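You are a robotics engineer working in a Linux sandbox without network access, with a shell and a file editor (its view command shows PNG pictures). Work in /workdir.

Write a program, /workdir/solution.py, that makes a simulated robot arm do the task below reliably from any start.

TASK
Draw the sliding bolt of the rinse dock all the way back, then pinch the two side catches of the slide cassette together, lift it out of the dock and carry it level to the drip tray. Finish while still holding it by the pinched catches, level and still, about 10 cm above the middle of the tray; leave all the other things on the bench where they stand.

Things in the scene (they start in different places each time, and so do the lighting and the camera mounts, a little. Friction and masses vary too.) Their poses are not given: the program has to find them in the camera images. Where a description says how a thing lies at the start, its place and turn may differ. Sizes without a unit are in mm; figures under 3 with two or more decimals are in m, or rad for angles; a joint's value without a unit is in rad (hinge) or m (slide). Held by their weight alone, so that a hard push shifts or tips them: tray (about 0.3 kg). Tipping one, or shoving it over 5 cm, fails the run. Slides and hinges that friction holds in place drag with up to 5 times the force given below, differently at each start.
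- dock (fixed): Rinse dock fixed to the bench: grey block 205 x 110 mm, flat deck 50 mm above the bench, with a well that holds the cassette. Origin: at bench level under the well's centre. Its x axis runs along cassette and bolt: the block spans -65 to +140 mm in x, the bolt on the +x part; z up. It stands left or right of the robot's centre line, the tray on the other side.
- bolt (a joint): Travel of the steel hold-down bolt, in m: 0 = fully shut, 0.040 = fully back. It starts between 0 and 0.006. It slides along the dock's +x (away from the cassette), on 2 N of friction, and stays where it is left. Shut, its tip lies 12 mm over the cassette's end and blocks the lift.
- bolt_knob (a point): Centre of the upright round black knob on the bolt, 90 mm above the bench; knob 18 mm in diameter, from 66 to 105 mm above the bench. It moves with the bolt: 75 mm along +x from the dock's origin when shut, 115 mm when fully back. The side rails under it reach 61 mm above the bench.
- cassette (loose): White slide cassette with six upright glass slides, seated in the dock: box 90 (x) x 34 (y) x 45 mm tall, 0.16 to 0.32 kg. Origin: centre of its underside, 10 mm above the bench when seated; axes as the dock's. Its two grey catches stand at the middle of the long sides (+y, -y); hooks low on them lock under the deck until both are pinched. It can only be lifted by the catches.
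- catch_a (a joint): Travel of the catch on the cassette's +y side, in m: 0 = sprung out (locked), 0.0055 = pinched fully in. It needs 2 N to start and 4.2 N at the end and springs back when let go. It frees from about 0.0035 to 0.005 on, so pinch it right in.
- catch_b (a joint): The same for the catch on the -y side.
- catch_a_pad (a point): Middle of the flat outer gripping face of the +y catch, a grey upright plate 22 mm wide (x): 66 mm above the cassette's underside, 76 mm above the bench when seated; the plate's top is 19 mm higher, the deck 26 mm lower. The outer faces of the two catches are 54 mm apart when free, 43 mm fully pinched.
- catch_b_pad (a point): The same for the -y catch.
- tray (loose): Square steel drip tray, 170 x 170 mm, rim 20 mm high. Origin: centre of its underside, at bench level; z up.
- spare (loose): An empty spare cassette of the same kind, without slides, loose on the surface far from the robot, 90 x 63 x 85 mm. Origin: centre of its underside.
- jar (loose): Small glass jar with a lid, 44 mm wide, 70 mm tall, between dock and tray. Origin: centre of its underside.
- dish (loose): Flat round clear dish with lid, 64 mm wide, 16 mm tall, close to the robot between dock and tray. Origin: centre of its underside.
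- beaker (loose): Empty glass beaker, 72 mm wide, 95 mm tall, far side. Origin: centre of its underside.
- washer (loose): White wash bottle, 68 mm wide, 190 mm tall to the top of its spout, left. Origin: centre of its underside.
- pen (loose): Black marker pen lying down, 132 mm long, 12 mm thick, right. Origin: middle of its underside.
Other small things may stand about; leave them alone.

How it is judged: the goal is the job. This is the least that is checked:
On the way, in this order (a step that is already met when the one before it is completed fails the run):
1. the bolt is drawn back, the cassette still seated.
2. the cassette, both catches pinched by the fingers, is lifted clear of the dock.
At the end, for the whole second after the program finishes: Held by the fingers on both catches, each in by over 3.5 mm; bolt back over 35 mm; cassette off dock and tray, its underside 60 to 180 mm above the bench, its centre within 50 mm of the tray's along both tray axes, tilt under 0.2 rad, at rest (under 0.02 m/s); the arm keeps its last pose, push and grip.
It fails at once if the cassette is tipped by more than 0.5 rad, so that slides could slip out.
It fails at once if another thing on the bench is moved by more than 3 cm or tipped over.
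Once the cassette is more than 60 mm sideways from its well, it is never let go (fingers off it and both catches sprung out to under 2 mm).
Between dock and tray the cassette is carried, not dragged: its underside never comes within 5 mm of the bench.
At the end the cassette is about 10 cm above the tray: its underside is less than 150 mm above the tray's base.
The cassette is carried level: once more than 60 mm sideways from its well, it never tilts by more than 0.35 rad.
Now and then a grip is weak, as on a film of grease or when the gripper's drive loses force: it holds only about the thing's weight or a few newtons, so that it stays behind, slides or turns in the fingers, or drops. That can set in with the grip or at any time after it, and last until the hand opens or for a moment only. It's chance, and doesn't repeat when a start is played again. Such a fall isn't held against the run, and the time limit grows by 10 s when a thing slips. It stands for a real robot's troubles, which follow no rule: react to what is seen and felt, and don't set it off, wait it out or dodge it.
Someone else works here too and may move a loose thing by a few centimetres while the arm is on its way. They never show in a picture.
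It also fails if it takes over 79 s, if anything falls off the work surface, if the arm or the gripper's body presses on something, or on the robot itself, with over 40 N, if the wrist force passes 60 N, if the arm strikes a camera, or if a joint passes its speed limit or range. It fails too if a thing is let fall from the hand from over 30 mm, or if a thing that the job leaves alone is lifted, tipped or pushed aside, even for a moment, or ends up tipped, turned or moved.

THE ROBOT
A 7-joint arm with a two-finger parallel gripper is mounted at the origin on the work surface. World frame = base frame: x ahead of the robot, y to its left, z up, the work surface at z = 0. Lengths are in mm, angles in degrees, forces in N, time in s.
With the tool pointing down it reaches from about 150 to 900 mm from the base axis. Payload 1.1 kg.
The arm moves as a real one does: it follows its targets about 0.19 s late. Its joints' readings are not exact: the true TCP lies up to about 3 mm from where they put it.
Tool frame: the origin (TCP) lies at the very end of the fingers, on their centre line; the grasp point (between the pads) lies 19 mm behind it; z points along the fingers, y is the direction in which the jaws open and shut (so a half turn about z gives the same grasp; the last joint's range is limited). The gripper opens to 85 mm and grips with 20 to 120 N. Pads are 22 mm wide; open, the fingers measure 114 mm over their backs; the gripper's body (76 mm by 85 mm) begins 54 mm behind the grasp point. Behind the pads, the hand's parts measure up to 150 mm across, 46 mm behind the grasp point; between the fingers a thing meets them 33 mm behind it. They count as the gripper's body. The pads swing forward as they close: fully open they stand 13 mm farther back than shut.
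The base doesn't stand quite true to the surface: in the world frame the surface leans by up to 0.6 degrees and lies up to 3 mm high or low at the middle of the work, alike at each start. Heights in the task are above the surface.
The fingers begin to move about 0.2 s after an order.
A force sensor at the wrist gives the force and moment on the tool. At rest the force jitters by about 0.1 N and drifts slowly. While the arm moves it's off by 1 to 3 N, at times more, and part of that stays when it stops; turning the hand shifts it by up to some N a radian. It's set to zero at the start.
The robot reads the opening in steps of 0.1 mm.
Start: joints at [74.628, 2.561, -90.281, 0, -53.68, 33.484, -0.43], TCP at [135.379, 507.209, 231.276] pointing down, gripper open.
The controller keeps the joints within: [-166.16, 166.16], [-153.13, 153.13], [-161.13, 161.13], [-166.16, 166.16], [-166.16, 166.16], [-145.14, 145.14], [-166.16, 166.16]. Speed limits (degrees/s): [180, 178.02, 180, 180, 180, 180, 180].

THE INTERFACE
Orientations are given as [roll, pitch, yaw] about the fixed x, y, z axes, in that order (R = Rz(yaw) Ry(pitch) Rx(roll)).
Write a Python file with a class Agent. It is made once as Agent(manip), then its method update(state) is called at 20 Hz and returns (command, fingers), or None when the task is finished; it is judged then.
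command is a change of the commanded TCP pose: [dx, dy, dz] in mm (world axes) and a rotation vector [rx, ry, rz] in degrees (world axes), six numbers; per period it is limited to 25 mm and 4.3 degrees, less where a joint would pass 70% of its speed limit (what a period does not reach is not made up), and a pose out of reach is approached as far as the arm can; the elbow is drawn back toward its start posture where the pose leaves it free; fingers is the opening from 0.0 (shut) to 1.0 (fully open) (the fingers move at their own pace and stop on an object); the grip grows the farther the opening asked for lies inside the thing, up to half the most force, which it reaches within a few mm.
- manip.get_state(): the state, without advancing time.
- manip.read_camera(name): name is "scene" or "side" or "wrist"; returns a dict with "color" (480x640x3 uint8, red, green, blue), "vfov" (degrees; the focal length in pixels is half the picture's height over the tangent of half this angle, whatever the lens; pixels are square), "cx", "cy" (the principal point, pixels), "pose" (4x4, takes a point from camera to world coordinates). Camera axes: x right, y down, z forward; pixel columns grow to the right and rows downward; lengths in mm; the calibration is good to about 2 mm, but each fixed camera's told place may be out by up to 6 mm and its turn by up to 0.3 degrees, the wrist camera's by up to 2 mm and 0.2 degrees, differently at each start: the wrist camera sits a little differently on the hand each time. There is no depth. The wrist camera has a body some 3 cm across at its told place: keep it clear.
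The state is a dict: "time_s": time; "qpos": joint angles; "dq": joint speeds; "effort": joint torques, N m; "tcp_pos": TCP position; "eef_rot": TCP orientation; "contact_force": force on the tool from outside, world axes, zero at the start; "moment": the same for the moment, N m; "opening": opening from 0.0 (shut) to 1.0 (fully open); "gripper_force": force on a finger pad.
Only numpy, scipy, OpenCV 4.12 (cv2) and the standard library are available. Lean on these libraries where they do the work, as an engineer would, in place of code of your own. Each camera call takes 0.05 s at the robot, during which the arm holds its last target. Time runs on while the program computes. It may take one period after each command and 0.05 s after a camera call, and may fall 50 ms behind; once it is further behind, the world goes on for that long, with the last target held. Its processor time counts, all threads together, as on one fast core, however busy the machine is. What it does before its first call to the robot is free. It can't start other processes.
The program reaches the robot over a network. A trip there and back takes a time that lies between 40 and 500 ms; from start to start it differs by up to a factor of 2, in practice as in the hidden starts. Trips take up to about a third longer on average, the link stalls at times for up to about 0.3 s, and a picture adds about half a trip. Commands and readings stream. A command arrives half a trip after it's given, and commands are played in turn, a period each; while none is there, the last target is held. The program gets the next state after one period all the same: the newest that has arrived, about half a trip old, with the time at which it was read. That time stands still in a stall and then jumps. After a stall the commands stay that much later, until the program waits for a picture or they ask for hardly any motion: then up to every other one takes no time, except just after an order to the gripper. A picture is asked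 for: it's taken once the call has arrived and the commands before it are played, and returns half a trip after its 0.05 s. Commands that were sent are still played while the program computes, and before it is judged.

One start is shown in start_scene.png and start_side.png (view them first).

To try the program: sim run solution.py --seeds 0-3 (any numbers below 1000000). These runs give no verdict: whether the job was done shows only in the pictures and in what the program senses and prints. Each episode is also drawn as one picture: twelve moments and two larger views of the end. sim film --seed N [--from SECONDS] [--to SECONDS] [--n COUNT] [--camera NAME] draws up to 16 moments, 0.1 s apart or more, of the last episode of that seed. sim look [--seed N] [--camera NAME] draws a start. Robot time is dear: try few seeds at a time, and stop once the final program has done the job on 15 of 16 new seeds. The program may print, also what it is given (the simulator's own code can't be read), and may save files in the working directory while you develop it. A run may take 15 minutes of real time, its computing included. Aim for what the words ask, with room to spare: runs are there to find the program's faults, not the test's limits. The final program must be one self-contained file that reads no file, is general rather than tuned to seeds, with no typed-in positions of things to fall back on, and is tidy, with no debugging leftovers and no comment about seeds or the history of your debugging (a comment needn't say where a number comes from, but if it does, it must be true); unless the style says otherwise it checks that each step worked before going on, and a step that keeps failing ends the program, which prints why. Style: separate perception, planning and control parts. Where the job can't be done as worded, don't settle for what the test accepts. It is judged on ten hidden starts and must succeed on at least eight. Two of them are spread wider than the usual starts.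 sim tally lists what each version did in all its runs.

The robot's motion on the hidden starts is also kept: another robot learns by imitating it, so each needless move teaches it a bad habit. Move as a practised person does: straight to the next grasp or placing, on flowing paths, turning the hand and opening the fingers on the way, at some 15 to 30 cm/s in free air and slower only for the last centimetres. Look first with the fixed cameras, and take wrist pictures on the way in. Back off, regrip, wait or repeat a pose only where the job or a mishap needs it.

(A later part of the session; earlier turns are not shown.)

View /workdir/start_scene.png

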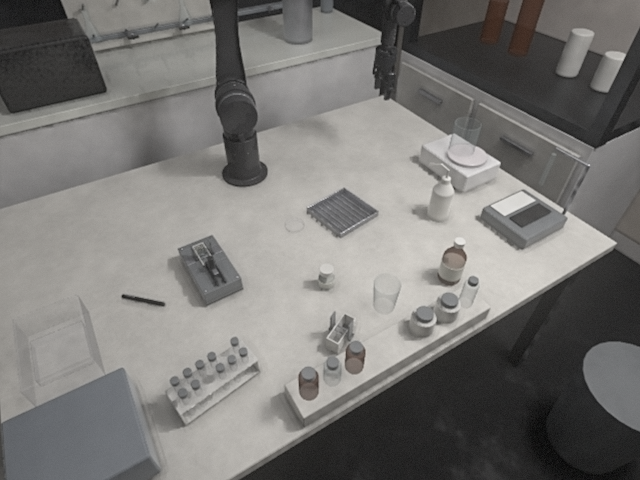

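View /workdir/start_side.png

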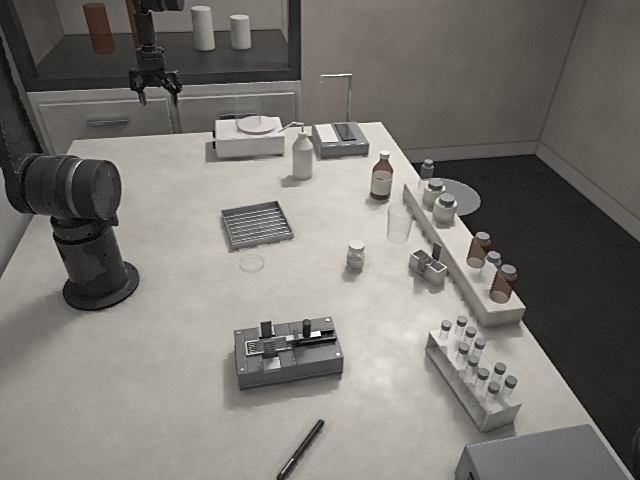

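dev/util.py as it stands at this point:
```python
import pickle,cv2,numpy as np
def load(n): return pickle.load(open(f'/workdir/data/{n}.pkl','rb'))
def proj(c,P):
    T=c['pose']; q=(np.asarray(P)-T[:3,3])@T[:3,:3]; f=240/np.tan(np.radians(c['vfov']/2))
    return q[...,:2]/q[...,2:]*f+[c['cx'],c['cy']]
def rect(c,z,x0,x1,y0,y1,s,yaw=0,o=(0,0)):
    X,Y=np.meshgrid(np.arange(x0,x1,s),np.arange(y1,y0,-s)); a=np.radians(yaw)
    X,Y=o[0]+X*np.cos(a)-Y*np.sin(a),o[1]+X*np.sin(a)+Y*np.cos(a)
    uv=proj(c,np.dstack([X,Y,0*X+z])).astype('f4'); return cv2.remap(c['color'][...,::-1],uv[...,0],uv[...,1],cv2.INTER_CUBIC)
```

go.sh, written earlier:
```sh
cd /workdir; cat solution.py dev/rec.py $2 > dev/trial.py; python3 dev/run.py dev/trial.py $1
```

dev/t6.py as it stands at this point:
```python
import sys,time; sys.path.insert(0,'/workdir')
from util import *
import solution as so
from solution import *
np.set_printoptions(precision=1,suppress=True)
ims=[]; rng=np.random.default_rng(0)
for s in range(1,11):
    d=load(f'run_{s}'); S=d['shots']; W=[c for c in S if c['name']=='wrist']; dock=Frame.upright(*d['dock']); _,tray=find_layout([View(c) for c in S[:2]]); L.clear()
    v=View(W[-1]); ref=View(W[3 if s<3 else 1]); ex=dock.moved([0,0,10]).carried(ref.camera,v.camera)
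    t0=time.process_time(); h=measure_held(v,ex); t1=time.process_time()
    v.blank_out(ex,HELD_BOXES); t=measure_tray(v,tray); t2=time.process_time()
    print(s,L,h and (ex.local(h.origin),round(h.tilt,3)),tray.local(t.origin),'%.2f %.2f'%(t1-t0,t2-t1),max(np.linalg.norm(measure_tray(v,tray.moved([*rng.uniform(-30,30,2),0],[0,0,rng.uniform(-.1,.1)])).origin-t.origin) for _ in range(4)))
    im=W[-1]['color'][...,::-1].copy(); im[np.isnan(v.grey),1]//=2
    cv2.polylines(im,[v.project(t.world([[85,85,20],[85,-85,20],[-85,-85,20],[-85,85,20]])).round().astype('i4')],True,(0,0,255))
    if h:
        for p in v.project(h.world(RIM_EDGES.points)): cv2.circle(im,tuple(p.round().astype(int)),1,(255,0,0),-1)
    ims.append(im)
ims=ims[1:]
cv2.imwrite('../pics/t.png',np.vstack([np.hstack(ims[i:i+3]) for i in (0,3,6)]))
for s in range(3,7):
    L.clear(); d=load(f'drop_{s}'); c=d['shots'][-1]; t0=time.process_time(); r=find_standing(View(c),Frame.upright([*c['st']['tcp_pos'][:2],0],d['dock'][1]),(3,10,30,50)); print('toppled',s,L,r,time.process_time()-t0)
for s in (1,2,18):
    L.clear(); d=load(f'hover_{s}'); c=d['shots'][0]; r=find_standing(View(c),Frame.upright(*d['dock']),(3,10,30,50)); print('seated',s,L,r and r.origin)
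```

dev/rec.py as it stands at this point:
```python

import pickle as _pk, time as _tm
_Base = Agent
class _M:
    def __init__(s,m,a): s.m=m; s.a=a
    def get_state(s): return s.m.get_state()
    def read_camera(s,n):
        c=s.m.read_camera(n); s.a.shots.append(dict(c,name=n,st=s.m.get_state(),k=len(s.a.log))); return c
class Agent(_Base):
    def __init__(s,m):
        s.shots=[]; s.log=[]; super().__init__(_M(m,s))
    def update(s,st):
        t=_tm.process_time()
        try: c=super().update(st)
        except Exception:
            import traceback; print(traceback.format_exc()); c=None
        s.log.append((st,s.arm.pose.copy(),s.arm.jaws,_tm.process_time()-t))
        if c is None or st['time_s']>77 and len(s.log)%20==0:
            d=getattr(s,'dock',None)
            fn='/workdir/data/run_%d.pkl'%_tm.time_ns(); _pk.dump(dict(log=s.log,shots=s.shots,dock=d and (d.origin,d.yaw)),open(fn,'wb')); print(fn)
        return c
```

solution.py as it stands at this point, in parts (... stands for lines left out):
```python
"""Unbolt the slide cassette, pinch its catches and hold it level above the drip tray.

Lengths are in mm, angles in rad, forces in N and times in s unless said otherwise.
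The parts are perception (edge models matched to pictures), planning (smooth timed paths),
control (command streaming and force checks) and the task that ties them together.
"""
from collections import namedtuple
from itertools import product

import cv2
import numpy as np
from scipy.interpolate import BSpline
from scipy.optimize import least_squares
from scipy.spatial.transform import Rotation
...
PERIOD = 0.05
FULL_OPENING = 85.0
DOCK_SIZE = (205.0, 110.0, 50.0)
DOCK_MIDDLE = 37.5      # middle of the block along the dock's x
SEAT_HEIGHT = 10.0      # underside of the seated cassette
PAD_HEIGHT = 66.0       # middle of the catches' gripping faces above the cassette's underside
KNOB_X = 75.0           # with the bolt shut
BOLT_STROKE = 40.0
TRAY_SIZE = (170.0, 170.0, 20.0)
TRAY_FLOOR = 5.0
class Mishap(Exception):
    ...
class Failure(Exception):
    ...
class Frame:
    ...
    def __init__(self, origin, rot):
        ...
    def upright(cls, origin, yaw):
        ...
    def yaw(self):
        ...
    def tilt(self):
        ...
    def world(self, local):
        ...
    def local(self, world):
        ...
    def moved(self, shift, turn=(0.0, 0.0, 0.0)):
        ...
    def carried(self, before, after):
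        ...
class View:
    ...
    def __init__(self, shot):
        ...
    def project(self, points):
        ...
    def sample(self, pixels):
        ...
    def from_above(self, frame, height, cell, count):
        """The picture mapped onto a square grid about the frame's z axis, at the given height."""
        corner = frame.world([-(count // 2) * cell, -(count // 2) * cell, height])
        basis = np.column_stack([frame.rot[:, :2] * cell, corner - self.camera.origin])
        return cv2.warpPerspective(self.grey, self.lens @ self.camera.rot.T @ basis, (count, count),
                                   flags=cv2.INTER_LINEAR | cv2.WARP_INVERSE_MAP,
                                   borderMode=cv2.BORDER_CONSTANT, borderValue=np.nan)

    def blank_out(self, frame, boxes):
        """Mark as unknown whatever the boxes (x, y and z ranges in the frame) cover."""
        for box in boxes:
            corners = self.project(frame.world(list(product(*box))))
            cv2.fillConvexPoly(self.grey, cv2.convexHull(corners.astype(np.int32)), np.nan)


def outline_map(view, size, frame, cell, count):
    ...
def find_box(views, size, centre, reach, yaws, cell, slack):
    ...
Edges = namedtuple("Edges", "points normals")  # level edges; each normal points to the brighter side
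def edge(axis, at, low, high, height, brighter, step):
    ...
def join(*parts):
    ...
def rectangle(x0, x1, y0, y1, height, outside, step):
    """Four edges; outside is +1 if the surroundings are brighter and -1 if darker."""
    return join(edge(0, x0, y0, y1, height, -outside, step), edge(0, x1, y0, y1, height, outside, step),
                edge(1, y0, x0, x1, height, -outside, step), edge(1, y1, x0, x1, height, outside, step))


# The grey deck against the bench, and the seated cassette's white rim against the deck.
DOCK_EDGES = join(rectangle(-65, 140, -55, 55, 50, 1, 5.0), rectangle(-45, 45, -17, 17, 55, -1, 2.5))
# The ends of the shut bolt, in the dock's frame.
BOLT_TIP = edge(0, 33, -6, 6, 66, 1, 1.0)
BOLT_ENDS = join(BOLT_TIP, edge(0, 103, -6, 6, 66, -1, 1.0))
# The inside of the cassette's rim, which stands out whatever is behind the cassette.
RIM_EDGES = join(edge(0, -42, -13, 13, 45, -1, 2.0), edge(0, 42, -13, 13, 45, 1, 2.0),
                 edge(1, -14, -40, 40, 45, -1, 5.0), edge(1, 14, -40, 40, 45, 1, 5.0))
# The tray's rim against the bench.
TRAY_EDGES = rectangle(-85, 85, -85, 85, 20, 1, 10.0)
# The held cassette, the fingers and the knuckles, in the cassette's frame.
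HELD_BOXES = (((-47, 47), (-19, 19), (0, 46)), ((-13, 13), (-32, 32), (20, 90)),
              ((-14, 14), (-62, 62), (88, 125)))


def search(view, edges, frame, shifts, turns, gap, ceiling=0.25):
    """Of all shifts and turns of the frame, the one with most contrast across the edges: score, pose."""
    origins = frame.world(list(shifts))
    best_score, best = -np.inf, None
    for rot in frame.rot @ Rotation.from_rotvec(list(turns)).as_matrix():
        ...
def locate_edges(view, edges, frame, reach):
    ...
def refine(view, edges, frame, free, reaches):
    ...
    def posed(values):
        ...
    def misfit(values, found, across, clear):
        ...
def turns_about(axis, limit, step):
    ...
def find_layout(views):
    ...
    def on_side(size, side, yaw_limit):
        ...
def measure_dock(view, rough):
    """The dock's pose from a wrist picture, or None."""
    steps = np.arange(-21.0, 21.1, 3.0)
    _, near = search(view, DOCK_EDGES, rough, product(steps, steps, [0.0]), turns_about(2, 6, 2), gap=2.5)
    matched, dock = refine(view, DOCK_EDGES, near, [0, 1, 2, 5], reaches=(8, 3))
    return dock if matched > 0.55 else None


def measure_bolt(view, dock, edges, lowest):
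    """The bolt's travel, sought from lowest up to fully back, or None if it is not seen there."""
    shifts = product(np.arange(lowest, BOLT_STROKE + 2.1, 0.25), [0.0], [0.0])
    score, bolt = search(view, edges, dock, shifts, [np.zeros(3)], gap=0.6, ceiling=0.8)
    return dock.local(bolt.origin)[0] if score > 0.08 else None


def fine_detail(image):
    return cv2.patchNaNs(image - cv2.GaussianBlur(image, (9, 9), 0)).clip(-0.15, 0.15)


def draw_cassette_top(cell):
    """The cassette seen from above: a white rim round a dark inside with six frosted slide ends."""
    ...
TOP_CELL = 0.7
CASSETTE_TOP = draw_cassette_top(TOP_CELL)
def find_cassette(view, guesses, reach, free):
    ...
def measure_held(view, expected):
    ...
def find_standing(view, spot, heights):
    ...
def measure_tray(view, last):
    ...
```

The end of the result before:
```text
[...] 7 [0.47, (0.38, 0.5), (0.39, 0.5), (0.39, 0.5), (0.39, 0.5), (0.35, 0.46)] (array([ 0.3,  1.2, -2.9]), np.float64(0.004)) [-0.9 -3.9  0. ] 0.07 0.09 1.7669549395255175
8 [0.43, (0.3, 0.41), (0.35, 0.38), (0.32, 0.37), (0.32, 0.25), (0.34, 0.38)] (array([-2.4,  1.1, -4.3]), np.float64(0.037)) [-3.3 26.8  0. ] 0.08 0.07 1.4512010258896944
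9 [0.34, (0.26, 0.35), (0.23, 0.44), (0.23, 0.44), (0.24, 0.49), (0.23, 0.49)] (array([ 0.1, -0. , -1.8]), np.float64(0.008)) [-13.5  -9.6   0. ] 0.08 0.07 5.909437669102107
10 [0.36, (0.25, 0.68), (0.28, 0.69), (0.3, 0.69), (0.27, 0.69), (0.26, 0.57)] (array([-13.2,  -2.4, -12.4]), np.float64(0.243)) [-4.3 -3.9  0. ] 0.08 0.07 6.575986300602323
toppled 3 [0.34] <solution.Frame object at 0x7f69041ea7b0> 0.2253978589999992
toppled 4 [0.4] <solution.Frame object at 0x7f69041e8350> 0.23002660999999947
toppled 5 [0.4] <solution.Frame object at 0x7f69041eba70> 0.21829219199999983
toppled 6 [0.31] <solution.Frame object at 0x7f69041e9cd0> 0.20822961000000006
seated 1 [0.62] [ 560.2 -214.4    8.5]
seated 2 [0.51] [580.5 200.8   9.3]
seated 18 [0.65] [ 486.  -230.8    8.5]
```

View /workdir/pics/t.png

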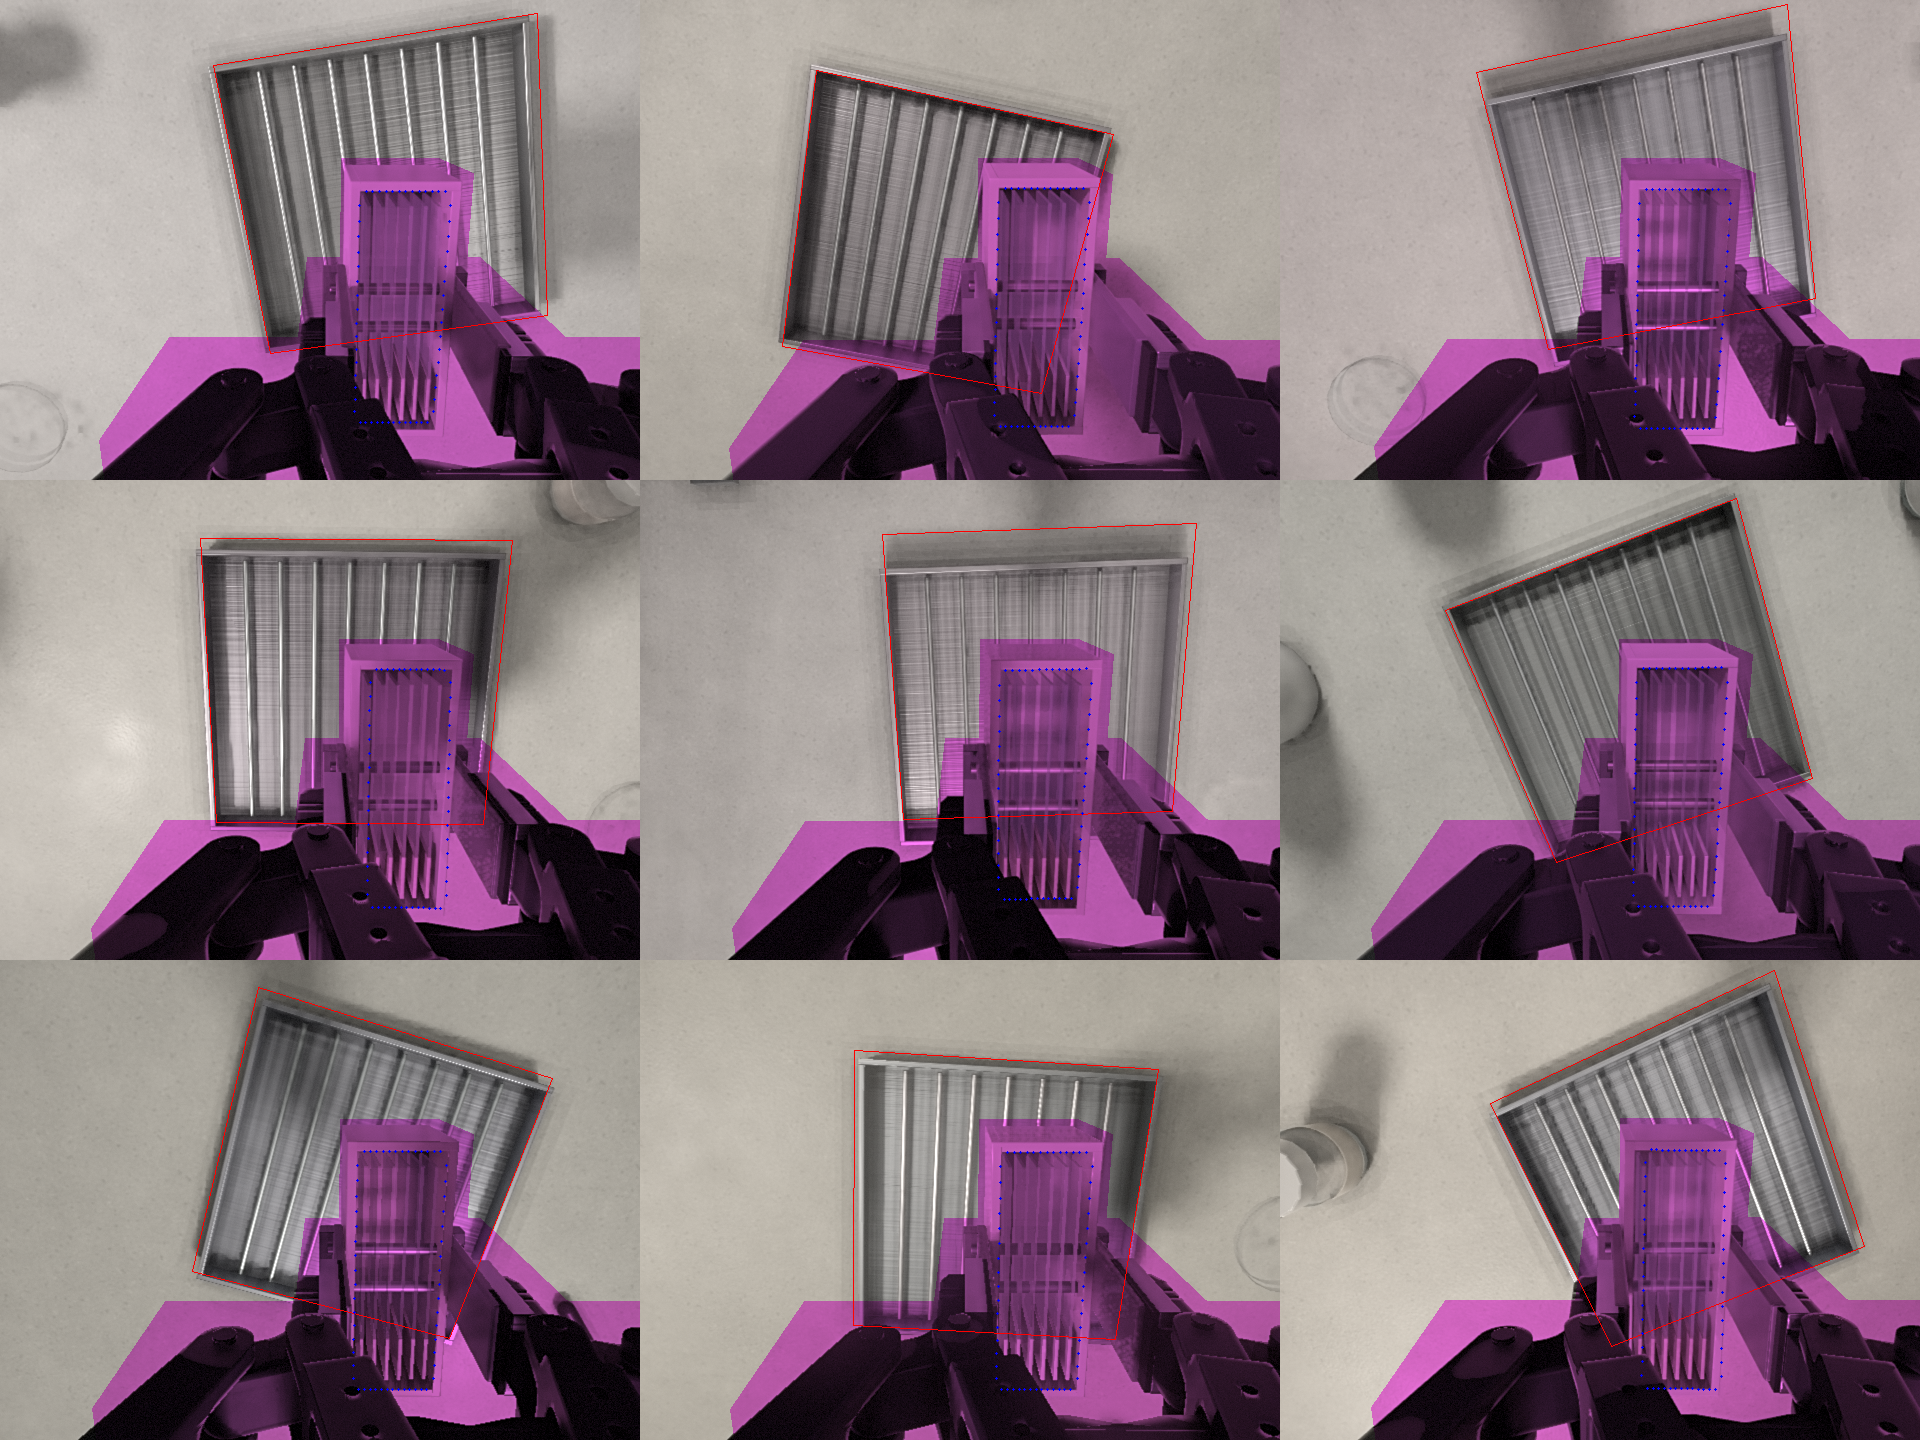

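```bash
cd /workdir; python3 - <<'E'
s=open('solution.py').read()
a=s.index('def fine_detail')
s=s[:a]+'''def cassette_top(view, frame, margin):
    """Fine detail in the plane of the cassette's rim, without the side that a knuckle hides."""
    half_x, half_y, extra = (round(length / TOP_CELL) for length in (45, 17, margin))
    top = view.from_above(frame, 45.0, TOP_CELL, 2 * (half_x + extra) + 1)
    top = top[half_x - half_y:half_x + half_y // 3 + 2 * extra]
    return cv2.patchNaNs(top - cv2.GaussianBlur(top, (9, 9), 0)).clip(-0.15, 0.15)


def match_cassette(view, template, guesses, reach):
    """Score and pose of the best match within reach of any guess, in that guess's plane."""
    best_score, best = -1.0, None
    for guess in guesses:
        scores = cv2.matchTemplate(cassette_top(view, guess, reach), template, cv2.TM_CCOEFF_NORMED)
        _, score, _, place = cv2.minMaxLoc(scores)
        if score > best_score:
            best_score, best = score, guess.moved([*(np.array(place) - len(scores) // 2) * TOP_CELL, 0.0])
    L.append(round(best_score,2))
    return best_score, best


def measure_held(view, template, expected):
    """The pose of the held cassette, which may have slid down or swung between the pads, or None."""
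    guesses = [expected.moved([0.0, 0.0, PAD_HEIGHT], turn).moved([0.0, 0.0, slide - PAD_HEIGHT])
               for turn in turns_about(1, 18, 3) for slide in np.arange(-32.0, 2.1, 2.0)]
    score, cassette = match_cassette(view, template, guesses, 2.0)
    return cassette if score > 0.3 else None


def find_standing(view, template, spot, heights):
    """The pose of the cassette if it stands upright near the spot at about one of the heights."""
    guesses = [spot.moved([0.0, 0.0, height], turn) for height in heights for turn in turns_about(2, 40, 2)]
    score, near = match_cassette(view, template, guesses, 70.0)
    matched, cassette = refine(view, RIM_EDGES, near, [0, 1, 2, 5], reaches=(4, 2))
    L.append(round(float(matched),2))
    return cassette if score > 0.3 and matched > 0.6 else None


def measure_tray(view, last):
    """The tray's pose from a wrist picture, near where it was last seen, or None."""
    steps = np.arange(-60.0, 60.1, 3.0)
    score, tray = search(view.sharpness(), TRAY_EDGES, last, product(steps, steps, [0.0]), turns_about(2, 18, 3), gap=3.5, ceiling=0.3)
    L.append(round(float(score),2))
    return tray
L=[]
TOP_CELL=0.7
'''
s=s.replace("rectangle(-85, 85, -85, 85, 20, 1, 10.0)","rectangle(-87, 87, -87, 87, 20, -1, 12.0)")
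s=s.replace('''    def blank_out''','''    def sharpness(self):
        """A copy that is bright near crisp edges, and dark on plain surfaces and soft shadows."""
        view = copy(self)
        detail = cv2.GaussianBlur(self.grey, (3, 3), 0) - cv2.GaussianBlur(self.grey, (7, 7), 0)
        view.grey = np.sqrt(cv2.GaussianBlur(abs(detail), (7, 7), 0))
        return view

    def blank_out''').replace("from itertools","from copy import copy\nfrom itertools")
open('solution.py','w').write(s)
s=open('dev/t6.py').read()
s=s.replace("h=measure_held(v,ex)","T[s]=cassette_top(ref,dock.moved([0,0,10]),0); h=measure_held(v,T[s],ex)").replace("ims=[]; rng","T={}; ims=[]; rng").replace("find_standing(View(c),","find_standing(View(c),T[min(s,9)],")
open('dev/t6.py','w').write(s)
E
cd dev; python3 t6.py
```

View /workdir/pics/t.png

```text
1 [0.78, 0.08, 0.08, 0.07, 0.08, 0.08] (array([ 0., -0., -0.]), np.float64(0.004)) [-3.  3.  0.] 0.15 0.14 1.4017052752039145
2 [0.83, 0.08, 0.07, 0.08, 0.08, 0.08] (array([0., 0., 0.]), np.float64(0.003)) [ 9. -9.  0.] 0.16 0.14 2.2042324662581705
3 [0.74, 0.08, 0.09, 0.08, 0.09, 0.08] (array([ 0.,  0., -2.]), np.float64(0.002)) [-21.  27.   0.] 0.14 0.10 3.6122062315060006
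4 [0.73, 0.07, 0.07, 0.07, 0.07, 0.06] (array([-0.7, -0. , -4. ]), np.float64(0.003)) [0. 0. 0.] 0.16 0.15 2.9296484935310123
5 [0.84, 0.08, 0.08, 0.08, 0.08, 0.08] (array([ 0.,  0., -2.]), np.float64(0.003)) [6. 0. 0.] 0.15 0.15 4.821917977981719
6 [0.78, 0.07, 0.08, 0.07, 0.07, 0.08] (array([ 0.,  0., -2.]), np.float64(0.001)) [-9. -3.  0.] 0.16 0.14 2.4166732798997623
7 [0.76, 0.07, 0.06, 0.08, 0.08, 0.08] (array([-0., -0., -2.]), np.float64(0.002)) [-0. -3.  0.] 0.15 0.16 2.7852784063823037
8 [0.69, 0.08, 0.07, 0.08, 0.08, 0.07] (array([-0.7, -0. , -4. ]), np.float64(0.002)) [-9. 24.  0.] 0.15 0.14 1.783592519275322
9 [0.81, 0.08, 0.07, 0.07, 0.07, 0.07] (array([ 0.,  0., -2.]), np.float64(0.002)) [-15. -12.   0.] 0.15 0.15 1.329819520742393
10 [0.69, 0.07, 0.07, 0.07, 0.07, 0.07] (array([ 0. ,  0.7, -2. ]), np.float64(0.002)) [-6.  0.  0.] 0.15 0.16 2.756028183949847
toppled 3 [0.35, 0.47] None 0.3814291000000001
toppled 4 [0.3, 0.0] None 0.398288728999999
toppled 5 [0.39, 0.48] None 0.39983533100000024
toppled 6 [0.36, 0.29] None 0.3759788850000003
seated 1 [0.69, 0.83] [ 560.2 -214.4    8.5]
seated 2 [0.47, 0.83] [580.5 200.8   9.2]
seated 18 [0.51, 0.67] [ 492.6 -226.9   18.1]
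```

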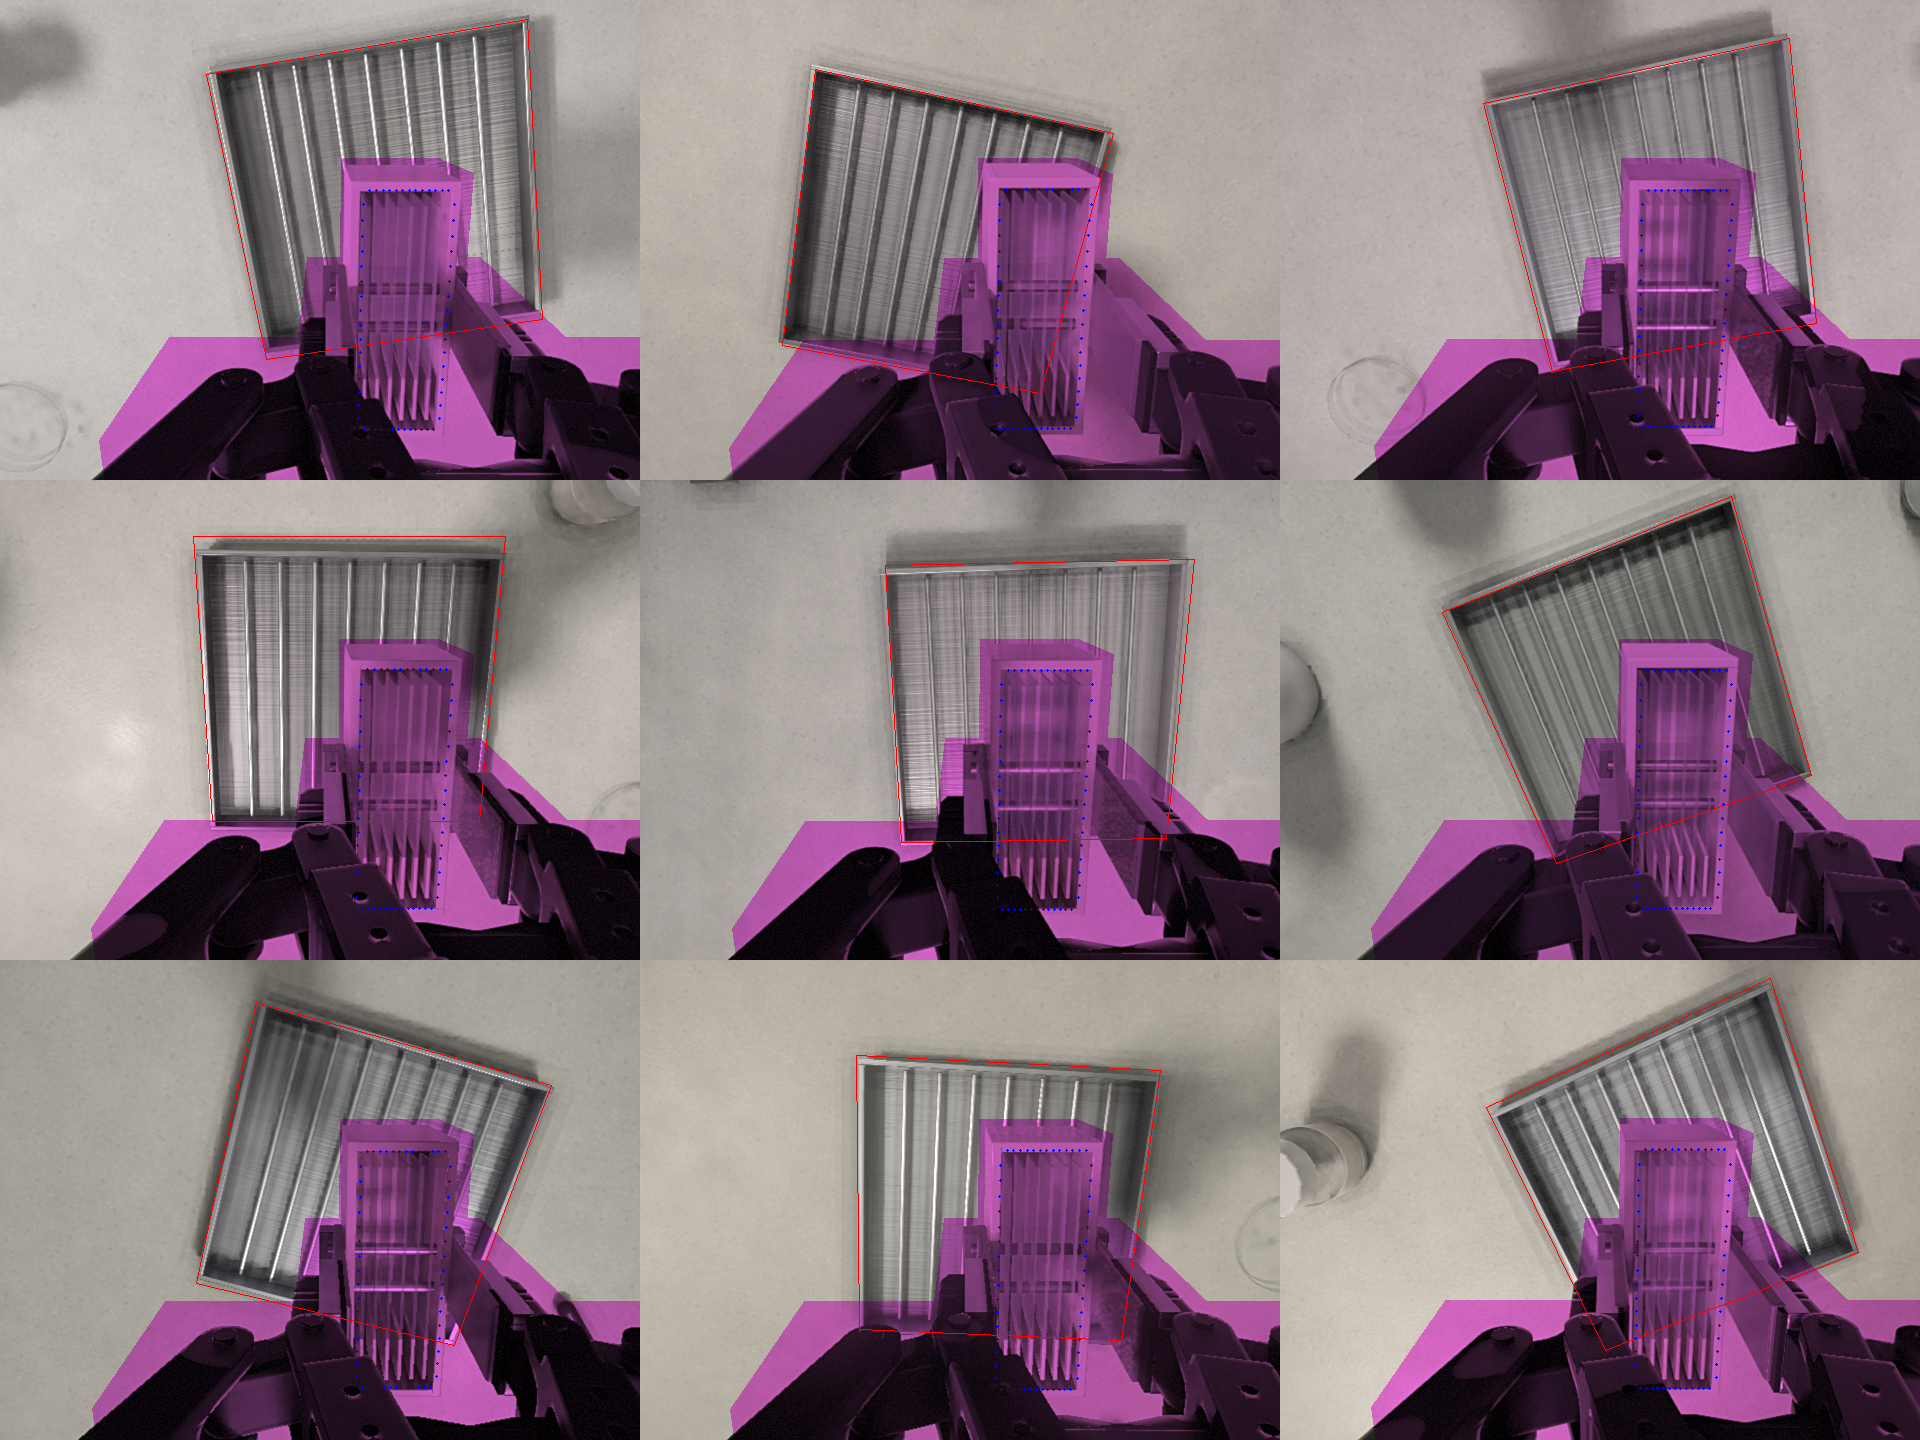

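```bash
cd /workdir; python3 - <<'E'
import re
s=open('solution.py').read()
s=re.sub(r'    L\.append.*\n','',s).replace('L=[]\nTOP_CELL=0.7\n','')
s=s.replace('''88, 125)))
''','''88, 125)))
TOP_CELL = 0.7  # grid step of the pictures of the cassette's top
''')
s=s.replace("# The tray's rim against the bench.","# Just outside the tray's rim, which is crisper than the bench around it.")
s=s.replace("    return cassette if score > 0.3 else None","    return cassette if score > 0.4 else None").replace("score > 0.3 and matched","score > 0.4 and matched")
a=s.index("    score, tray = search(view.sharpness")
s=s[:a]+'''    score, tray = search(view.sharpness(), TRAY_EDGES, last, product(steps, steps, [0.0]),
                         turns_about(2, 18, 3), gap=3.5)
    return tray if score > 0.035 else None


# ------------------------------------------------------------------ planning

ACCELERATION = 600.0
TURN_RATE = 0.7         # mean, rad/s
LOOK_HEIGHT = 165.0     # of the TCP for a wrist picture
KNOB_GRIP_HEIGHT = 73.0
CATCH_GRIP_HEIGHT = 45.0  # of the TCP above the cassette's underside
PAD_SWING = 2.7         # how far the pads advance while they pinch the catches
CARRY_HEIGHT = 110.0    # of the cassette's underside: above the knob, about 10 cm above the tray
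HANG = CATCH_GRIP_HEIGHT + PAD_SWING
UP = np.array([0.0, 0.0, 1.0])


def plan_path(start, points, yaw, speed, slow_start=(0.0, 0.0), slow_end=(0.0, 0.0)):
    """Poses (x, y, z, yaw), one per period, along a smooth curve from the start pose.

    The curve ends at the last point and is drawn toward the others.
    slow_start and slow_end give the length and the speed limit of its first and last stretch.
    """
    points = np.array([start[:3], *points], float)
    degree = min(2, len(points) - 1)
    knots = np.r_[np.zeros(degree), np.linspace(0, 1, len(points) - degree + 1), np.ones(degree)]
    curve = BSpline(knots, points, degree)(np.linspace(0, 1, 300))
    steps = np.linalg.norm(np.diff(curve, axis=0), axis=1) + 1e-6
    arc = np.r_[0.0, np.cumsum(steps)]
    bend = np.linalg.norm(np.gradient(np.gradient(curve, arc, axis=0), arc, axis=0), axis=1)
    turn = yaw - start[3]
    speed = min(speed, TURN_RATE * arc[-1] / (abs(turn) + 1e-9))
    limit = np.minimum(speed, np.sqrt(ACCELERATION / (bend + 1e-9)))
    for distance, (length, slow) in ((arc, slow_start), (arc[-1] - arc, slow_end)):
        limit = np.where(distance < length, np.minimum(limit, slow), limit)
    limit[[0, -1]] = 0.0
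    pace = np.sqrt((limit ** 2 + 2 * ACCELERATION * abs(arc[:, None] - arc)).min(axis=1))
    times = np.r_[0.0, np.cumsum(2 * steps / (pace[1:] + pace[:-1]))]
    ticks = np.linspace(0, times[-1], int(times[-1] / PERIOD) + 2)[1:]
    done = np.interp(ticks, times, arc) / arc[-1]
    place = [np.interp(ticks, times, coordinate) for coordinate in curve.T]
    return np.column_stack([*place, start[3] + turn * done ** 2 * (3 - 2 * done)])


def plan_overhead(start, goal, yaw):
    """Through free air, keeping to the height of the higher end."""
    low, high = sorted((start[:3], goal), key=lambda point: point[2])
    return plan_path(start, [[low[0], low[1], high[2]], goal], yaw, 280.0)


def plan_descent(start, goal, yaw):
    """Down onto a grip: lined up with it early, and slow at the end."""
    return plan_path(start, [goal + 0.7 * (start[2] - goal[2]) * UP, goal], yaw, 170.0, slow_end=(12.0, 70.0))


def plan_knob_to_catches(start, dock):
    """Along the dock with the fingers astride it, sinking once the knob is left behind."""
    points = dock.world([[50.0, 0.0, KNOB_GRIP_HEIGHT], [0.0, 0.0, SEAT_HEIGHT + CATCH_GRIP_HEIGHT]])
    return plan_path(start, points, dock.yaw, 180.0, slow_end=(12.0, 70.0))


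def plan_carry(start, goal):
    """Straight up until the cassette is clear, then round into a level line to the goal."""
    top = np.array([start[0], start[1], goal[2]])
    bend_end = top + (goal - top) * min(0.5, 80.0 / (np.linalg.norm(goal - top) + 1e-9))
    points = [(start[:3] + top) / 2, top, bend_end, goal]
    return plan_path(start, points, start[3], 220.0, slow_start=(40.0, 110.0))


# ------------------------------------------------------------------- control

FIRM_GRIP = 15.0
BUMP_FORCE = 22.0
ARM_STIFFNESS = 2.5     # N/mm along the bench


class Arm:
    """Keeps the commanded pose and finger opening. Its motions are generators of commands."""

    def __init__(self, state):
        self.state = state
        self.pose = np.r_[state["tcp_pos"], np.radians(state["eef_rot"][2])]
        self.jaws = FULL_OPENING

    @property
    def opening(self):
        return self.state["opening"] * FULL_OPENING

    def grips_firmly(self):
        return self.state["gripper_force"] > FIRM_GRIP

    def closed_on_nothing(self):
        return self.state["gripper_force"] < 1.0 and self.opening < self.jaws + 0.5

    def at_rest(self):
        arrived = np.linalg.norm(self.state["tcp_pos"] - self.pose[:3]) < 4.0
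        return arrived and abs(self.state["dq"]).max() < 0.8

    def check_clear(self):
        if self.state["gripper_force"] < 1.0 and np.linalg.norm(self.state["contact_force"]) > BUMP_FORCE:
            raise Mishap("the hand ran into something")

    def step(self, pose):
        change, self.pose = pose - self.pose, np.array(pose)
        return [*change[:3], 0.0, 0.0, np.degrees(change[3])], self.jaws / FULL_OPENING

    def follow(self, path, check=None):
        """Stream a path; check is called every period and raises to break it off."""
        for pose in path:
            if check:
                check()
            yield self.step(pose)

    def wait_until(self, done, seconds):
        """Hold the pose; returns whether the condition came true in time."""
        deadline = self.state["time_s"] + seconds
        while not done():
            if self.state["time_s"] > deadline:
                return False
            yield self.step(self.pose)
        return True

    def set_jaws(self, opening, seconds):
        """Order an opening and hold the pose while the fingers get going."""
        self.jaws = opening
        yield from self.follow([self.pose] * round(seconds / PERIOD))

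    def squeeze(self, opening, rise, seconds):
        """Close gradually, while the hand rises as much as the pads advance."""
        count = round(seconds / PERIOD)
        for jaws in np.linspace(self.jaws, opening, count + 1)[1:]:
            self.jaws = jaws
            yield self.step(self.pose + np.r_[rise / count * UP, 0.0])

    def pull_to_stop(self, direction, distance, free_force):
        """Draw a gripped slide to its stop about distance away; returns whether the stop was felt.

        The arm gives under the slide's drag, so the target runs ahead by that much and a little more.
        """
        start, deadline = self.state["tcp_pos"], self.state["time_s"] + 2.5
        drags, sent, pace = [], 0.0, 0.0
        while self.state["time_s"] < deadline:
            moved = (self.state["tcp_pos"] - start) @ direction
            resistance = (free_force - self.state["contact_force"]) @ direction
            if min(3.0, distance / 4) < moved < distance - 2.0:
                drags.append(resistance)
            drag = np.clip(np.median(drags), 0.0, 14.0) if drags else 2.0
            if moved > distance - 2.0 and resistance > drag + 3.0:
                return True
            if moved > distance + 2.5 or resistance > 30.0:
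                break
            left = max(0.0, distance + 3.5 + drag / ARM_STIFFNESS - sent)
            pace = min(pace + ACCELERATION * PERIOD, 90.0, 15.0 + 5.0 * left, left / PERIOD)
            sent += pace * PERIOD
            yield self.step(np.r_[start + sent * direction, self.pose[3]])
        return False


# ---------------------------------------------------------------------- task

ATTEMPTS = 6
BOLT_BACK = 38.0        # least measured travel that counts as fully back
AROUND_KNOB, ON_KNOB = 40.0, 12.0                       # finger openings
AROUND_CATCHES, AT_CATCHES, EASED, PINCHED = 72.0, 56.0, 47.0, 36.0
PINCHED_WIDTH = 43.5    # widest opening at which both catches are right in

Hold = namedtuple("Hold", "cassette camera template")  # poses and the cassette's looks at the pinch


class Job:
    """The steps of the task, as one generator of commands."""

    def __init__(self, manip, arm):
        self.manip, self.arm = manip, arm
        self.dock = self.tray = self.hold = None
        self.bolt_touched = False
        self.lost_at = None  # where the cassette left the fingers, if it did

    def run(self):
        self.survey()
        for _ in range(ATTEMPTS):
            try:
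                cassette = yield from (self.reach_lost() if self.lost_at else self.reach_docked())
                yield from self.pinch(cassette)
                yield from self.carry()
                yield from self.settle_over_tray()
                return
            except Mishap as mishap:
                print(f"Mishap: {mishap}.")
                yield from self.arm.set_jaws(FULL_OPENING, 0.2)
        raise Failure(f"{ATTEMPTS} attempts went wrong")

    def look(self, camera):
        return View(self.manip.read_camera(camera))

    def survey(self):
        for _ in range(3):
            layout = find_layout([self.look("scene"), self.look("side")])
            if layout:
                self.dock, self.tray = layout
                return
        raise Failure("the fixed cameras do not show the dock and the tray")

    def reach_docked(self):
        """Draw the bolt and put the fingers around the catches; returns the cassette's pose."""
        arm = self.arm
        yield from arm.follow(plan_overhead(arm.pose, self.dock.world([KNOB_X, 0.0, LOOK_HEIGHT]), self.dock.yaw))
        view = self.look("wrist")
        dock = measure_dock(view, self.dock)
        if not dock:
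            self.survey()
            raise Mishap("the dock is not under the hand")
        self.dock = dock
        travel = measure_bolt(view, dock, BOLT_ENDS, -2.0, BOLT_STROKE + 2.0 if self.bolt_touched else 8.0)
        if travel is None:
            raise Mishap("the bolt cannot be made out")
        cassette = dock.moved(SEAT_HEIGHT * UP)
        if travel < BOLT_BACK:
            yield from self.draw_bolt(travel)
            yield from arm.follow(plan_knob_to_catches(arm.pose, dock), arm.check_clear)
        else:
            yield from self.lower_onto(cassette)
        return cassette

    def draw_bolt(self, travel):
        arm, dock = self.arm, self.dock
        arm.jaws = AROUND_KNOB
        knob = dock.world([KNOB_X + travel, 0.0, KNOB_GRIP_HEIGHT])
        yield from arm.follow(plan_descent(arm.pose, knob, dock.yaw), arm.check_clear)
        free_force = arm.state["contact_force"]
        arm.jaws, self.bolt_touched = ON_KNOB, True
        if not (yield from arm.wait_until(arm.grips_firmly, 1.6)):
            raise Mishap("no firm grip on the knob")
        if not (yield from arm.pull_to_stop(dock.rot[:, 0], BOLT_STROKE - travel, free_force)):
            raise Mishap("the bolt's end stop was not felt")
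        yield from arm.set_jaws(AROUND_CATCHES, 0.2)

    def reach_lost(self):
        """Find the cassette where it stayed or fell and put the fingers around its catches."""
        arm, spot = self.arm, self.lost_at
        seat = self.dock.moved(SEAT_HEIGHT * UP)
        near_dock = np.linalg.norm(seat.local(spot.origin)[:2]) < 120.0
        heights = (0.0, SEAT_HEIGHT, DOCK_SIZE[2]) if near_dock else (0.0, TRAY_FLOOR)
        yield from arm.follow(plan_overhead(arm.pose, spot.world(LOOK_HEIGHT * UP), spot.yaw))
        for _ in range(3):
            yield from arm.wait_until(lambda: arm.opening > AROUND_CATCHES, 1.0)
            cassette = find_standing(self.look("wrist"), self.hold.template, spot, heights)
            if cassette:
                break
        else:
            raise Failure("the cassette slipped out and is not standing upright where it fell")
        if np.linalg.norm(seat.local(cassette.origin)) < 12.0:
            cassette, self.lost_at = seat, None
        yield from self.lower_onto(cassette)
        return cassette

    def lower_onto(self, cassette):
        self.arm.jaws = AROUND_CATCHES
        path = plan_descent(self.arm.pose, cassette.world(CATCH_GRIP_HEIGHT * UP), cassette.yaw)
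        yield from self.arm.follow(path, self.arm.check_clear)

    def pinch(self, cassette):
        """Pinch both catches right in; the picture taken meanwhile also shows the bolt's tip."""
        arm = self.arm
        yield from arm.set_jaws(min(arm.jaws, AT_CATCHES), 0.1)
        yield from arm.squeeze(PINCHED, PAD_SWING, 0.4)
        view = self.look("wrist")
        self.hold = Hold(cassette, view.camera, cassette_top(view, cassette, 0.0))
        if not (yield from arm.wait_until(lambda: arm.grips_firmly() and arm.opening < PINCHED_WIDTH, 1.2)):
            raise Mishap("the catches are not pinched")
        if not self.lost_at:
            travel = measure_bolt(view, self.dock, BOLT_TIP, 31.0, BOLT_STROKE + 2.0)
            if travel is not None and travel < BOLT_BACK:
                raise Mishap("the bolt is not fully back")

    def check_held(self):
        if self.arm.closed_on_nothing():
            self.lost_at = Frame.upright([*self.arm.state["tcp_pos"][:2], 0.0], self.arm.pose[3])
            raise Mishap("the cassette slipped out of the fingers")

    def carry(self):
        goal = self.tray.world((CARRY_HEIGHT + HANG) * UP)
        yield from self.arm.follow(plan_carry(self.arm.pose, goal), self.check_held)

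    def inspect(self):
        """Update the tray's pose; returns how far the cassette has slid down and its tilt, or None."""
        view = self.look("wrist")
        expected = self.hold.cassette.carried(self.hold.camera, view.camera).moved(-PAD_SWING * UP)
        cassette = measure_held(view, self.hold.template, expected)
        view.blank_out(expected, HELD_BOXES)
        tray = measure_tray(view, self.tray)
        if tray:
            self.tray = tray
        else:
            self.survey()
        return cassette and (-expected.local(cassette.origin)[2], cassette.tilt)

    def settle_over_tray(self):
        """Follow the tray if it was moved, and make sure that the cassette hangs level and secure."""
        arm, slid_before = self.arm, None
        for _ in range(ATTEMPTS):
            seen = self.inspect()
            yield arm.step(arm.pose)
            self.check_held()
            if not seen:
                continue
            slid, tilt = seen
            sliding = slid > (slid_before or 0.0) + 3.0
            if not arm.grips_firmly() or tilt > 0.12 or slid > 22.0 or (sliding and slid_before is not None):
                yield from self.renew_grip(slid)
                slid_before = None
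                continue
            slid_before = slid
            goal = self.tray.world((CARRY_HEIGHT + HANG + slid) * UP)
            if sliding:
                continue
            if np.linalg.norm(goal - arm.pose[:3]) > 14.0:
                yield from arm.follow(plan_path(arm.pose, [goal], arm.pose[3], 150.0), self.check_held)
                continue
            resting = yield from arm.wait_until(arm.at_rest, 1.5)
            self.check_held()
            if resting and arm.grips_firmly():
                return
        raise Failure("the cassette could not be confirmed level and still above the tray")

    def renew_grip(self, slid):
        """Stand the cassette in the tray, ease the fingers down the catches, pinch again and lift."""
        print("The cassette is slipping: renewing the grip in the tray.")
        arm = self.arm
        cassette = Frame.upright(self.tray.world(TRAY_FLOOR * UP), arm.pose[3])
        yield from arm.follow(plan_descent(arm.pose, cassette.world((HANG + slid + 6.0) * UP), cassette.yaw),
                              self.check_held)
        self.lost_at = Frame.upright(self.tray.origin, cassette.yaw)
        yield from arm.set_jaws(EASED, 0.15)
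        yield from arm.follow(plan_path(arm.pose, [cassette.world(CATCH_GRIP_HEIGHT * UP)], cassette.yaw, 60.0))
        yield from self.pinch(cassette)
        yield from self.carry()


class Agent:
    def __init__(self, manip):
        self.manip = manip
        self.arm = self.commands = None

    def update(self, state):
        if self.arm is None:
            self.arm = Arm(state)
            self.commands = Job(self.manip, self.arm).run()
        self.arm.state = state
        try:
            return next(self.commands, None)
        except Failure as failure:
            print(f"Stopping: {failure}.")
            return None
'''
s=s.replace('''def measure_bolt(view, dock, edges, lowest):
    """The bolt's travel, sought from lowest up to fully back, or None if it is not seen there."""
    shifts = product(np.arange(lowest, BOLT_STROKE + 2.1, 0.25)''','''def measure_bolt(view, dock, edges, lowest, highest):
    """The bolt's travel, or None if it is not seen between lowest and highest."""
    shifts = product(np.arange(lowest, highest, 0.25)''')
open('solution.py','w').write(s)
r=open('dev/rec.py').read()
r=r.replace("d=getattr(s,'dock',None)","d=_J[0].dock; print('END t=%.1f open %.1f g %.0f'%(st['time_s'],s.arm.opening,st['gripper_force']),'tcp-tray',_J[0].tray and (st['tcp_pos']-_J[0].tray.origin).round(0))")
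r+='''
_J=[]
_ji=Job.__init__
def _i(s,*a): _ji(s,*a); _J.append(s)
Job.__init__=_i
def _spy(name,fmt):
    f=globals()[name]
    def g(*a,**k):
        r=f(*a,**k); print('  .',name,fmt(a,r)); return r
    globals()[name]=g
_spy('measure_bolt',lambda a,r:r and round(r,1))
_spy('measure_tray',lambda a,r:r and a[1].local(r.origin).round(0))
_spy('measure_held',lambda a,r:r and (a[2].local(r.origin).round(1),round(float(r.tilt),2)))
_spy('find_standing',lambda a,r:r and (a[2].local(r.origin).round(1),round(float(np.degrees(r.yaw-a[2].yaw)),1)))
'''
open('dev/rec.py','w').write(r)
E
cd dev; cat > t7.py <<'E'
import sys,time; sys.path.insert(0,'/workdir')
from util import *
import solution as so
from solution import *
for n in [f'run_{s}' for s in range(1,11)]+['hover_18']:
    d=load(n); c=[c for c in d['shots'] if c.get('name','wrist')=='wrist'][0 if n[0]=='r' else 1]; v=View(c); F=measure_dock(v,Frame.upright(*d['dock']))
    q=np.arange(-2,42,.25); sc=np.array([search(v,BOLT_ENDS,F,[[x,0,0]],[np.zeros(3)],.6,.8)[0] for x in q]); k=sc.argmax(); o=np.where(abs(q-q[k])>2,sc,0)
    print(n,q[k],round(sc[k],2),q[o.argmax()],round(o.max(),2))
for s in range(20):
    d=load(f'start_{s}'); t=time.process_time(); D,T=find_layout([View(d[c]) for c in ('scene','side')]); print(s,D.origin.round(),round(np.degrees(D.yaw)),T.origin.round(),'%.2f'%(time.process_time()-t))
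E
python3 t7.py; cd ..; sh dev/go.sh 11-14 ; sh dev/go.sh 8
```

```text
run_1 4.5 0.34 35.75 0.05
run_2 4.0 0.35 24.5 0.12
run_3 4.25 0.23 26.0 0.18
run_4 4.75 0.45 26.25 0.13
run_5 6.25 0.47 28.75 0.32
run_6 6.0 0.63 26.0 0.18
run_7 3.25 0.26 26.25 0.11
run_8 1.0 0.62 41.25 0.1
run_9 4.75 0.4 27.75 0.12
run_10 4.25 0.56 26.0 0.21
hover_18 5.25 0.57 26.5 0.22
0 [480. 248.   0.] -20 [ 402. -185.    0.] 0.26
1 [ 572. -219.    0.] 20 [374. 274.   0.] 0.26
2 [589. 208.   0.] -20 [ 478. -248.    0.] 0.26
3 [ 473. -235.    0.] 5 [518. 179.   0.] 0.27
4 [531. 281.   0.] -20 [ 464. -248.    0.] 0.25
5 [ 563. -238.    0.] -10 [528. 166.   0.] 0.26
6 [610. 103.   0.] -5 [ 617. -285.    0.] 0.25
7 [ 444. -204.    0.] -15 [571. 213.   0.] 0.25
8 [501. 285.   0.] 15 [ 562. -320.    0.] 0.25
9 [547. -85.   0.] 15 [437. 248.   0.] 0.26
10 [608. 251.   0.] -15 [ 553. -214.    0.] 0.26
11 [343. 281.   0.] -20 [ 417. -200.    0.] 0.27
12 [ 474. -154.    0.] -15 [577. 141.   0.] 0.26
13 [ 442. -278.    0.] -10 [499. 342.   0.] 0.27
14 [ 390. -259.    0.] 15 [580. 254.   0.] 0.26
15 [467. 317.   0.] -20 [ 586. -138.    0.] 0.26
16 [ 566. -178.    0.] -10 [463. 147.   0.] 0.26
17 [480. 174.   0.] -5 [ 359. -282.    0.] 0.26
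18 [ 492. -224.    0.] -20 [594. 338.   0.] 0.26
19 [ 476. -176.    0.] -20 [378. 274.   0.] 0.26
seed 11: ran (13.08 s, 0.53 s of it while the program computed)
  peaks (forces smoothed over 0.04 s; joint_speed as a share of its limit): {'wrist_N': 31.16, 'joint_speed': 0.21}
  printed:
      . measure_bolt 1.5
      . measure_bolt 39.7
      . measure_held (array([-1.4,  0. , -2. ]), 0.0)
      . measure_tray [-6. -0.  0.]
    END t=11.7 open 37.0 g 49 tcp-tray [  6.   0. 159.]
seed 12: ran (13.2 s, 0.56 s of it while the program computed)
  peaks (forces smoothed over 0.04 s; joint_speed as a share of its limit): {'wrist_N': 25.97, 'joint_speed': 0.23}
  printed:
      . measure_bolt 1.7
      . measure_bolt 40.0
      . measure_held (array([0.7, 0. , 2. ]), 0.0)
      . measure_tray [-3.  3.  0.]
    END t=11.8 open 36.9 g 46 tcp-tray [  2.  -4. 159.]
seed 13: ran (15.64 s, 0.8 s of it while the program computed)
  peaks (forces smoothed over 0.04 s; joint_speed as a share of its limit): {'wrist_N': 21.88, 'joint_speed': 0.26}; upsets: ['tray was moved 32 mm at 11.8 s']
  printed:
      . measure_bolt 2.5
      . measure_bolt 40.3
      . measure_held (array([ 0.7, -0. ,  2. ]), 0.0)
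      . measure_tray [-18. -27.   0.]
      . measure_held (array([0.7, 0. , 2. ]), 0.0)
      . measure_tray [ 0. -3.  0.]
    END t=14.2 open 36.9 g 46 tcp-tray [  1.   4. 156.]
seed 14: ran (14.3 s, 0.52 s of it while the program computed)
  peaks (forces smoothed over 0.04 s; joint_speed as a share of its limit): {'wrist_N': 24.77, 'joint_speed': 0.27}
  printed:
      . measure_bolt 4.5
      . measure_bolt 40.5
      . measure_held (array([ 0.7, -0. ,  2. ]), 0.0)
      . measure_tray [0. 0. 0.]
    END t=12.9 open 37.0 g 47 tcp-tray [ -0.  -0. 159.]
seed 11 drawn, picture: /workdir/pics/film_43_11.png
seed 12 drawn, picture: /workdir/pics/film_43_12.png
seed 13 drawn, picture: /workdir/pics/film_43_13.png
seed 14 drawn, picture: /workdir/pics/film_43_14.png
4 run
seed 8: ran (14.52 s, 0.92 s of it while the program computed)
  peaks (forces smoothed over 0.04 s; joint_speed as a share of its limit): {'wrist_N': 25.6, 'joint_speed': 0.17}; upsets: ['tray was moved 16 mm at 11.2 s']
  printed:
      . measure_bolt 1.0
      . measure_bolt 39.5
      . measure_held (array([ 0., -0., -0.]), 0.0)
      . measure_tray [-9. 24.  0.]
      . measure_held (array([0., 0., 0.]), 0.0)
      . measure_tray [0. 0. 0.]
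    END t=13.1 open 37.0 g 47 tcp-tray [  0.   0. 158.]
seed 8 drawn, picture: /workdir/pics/film_44_8.png
1 run
```

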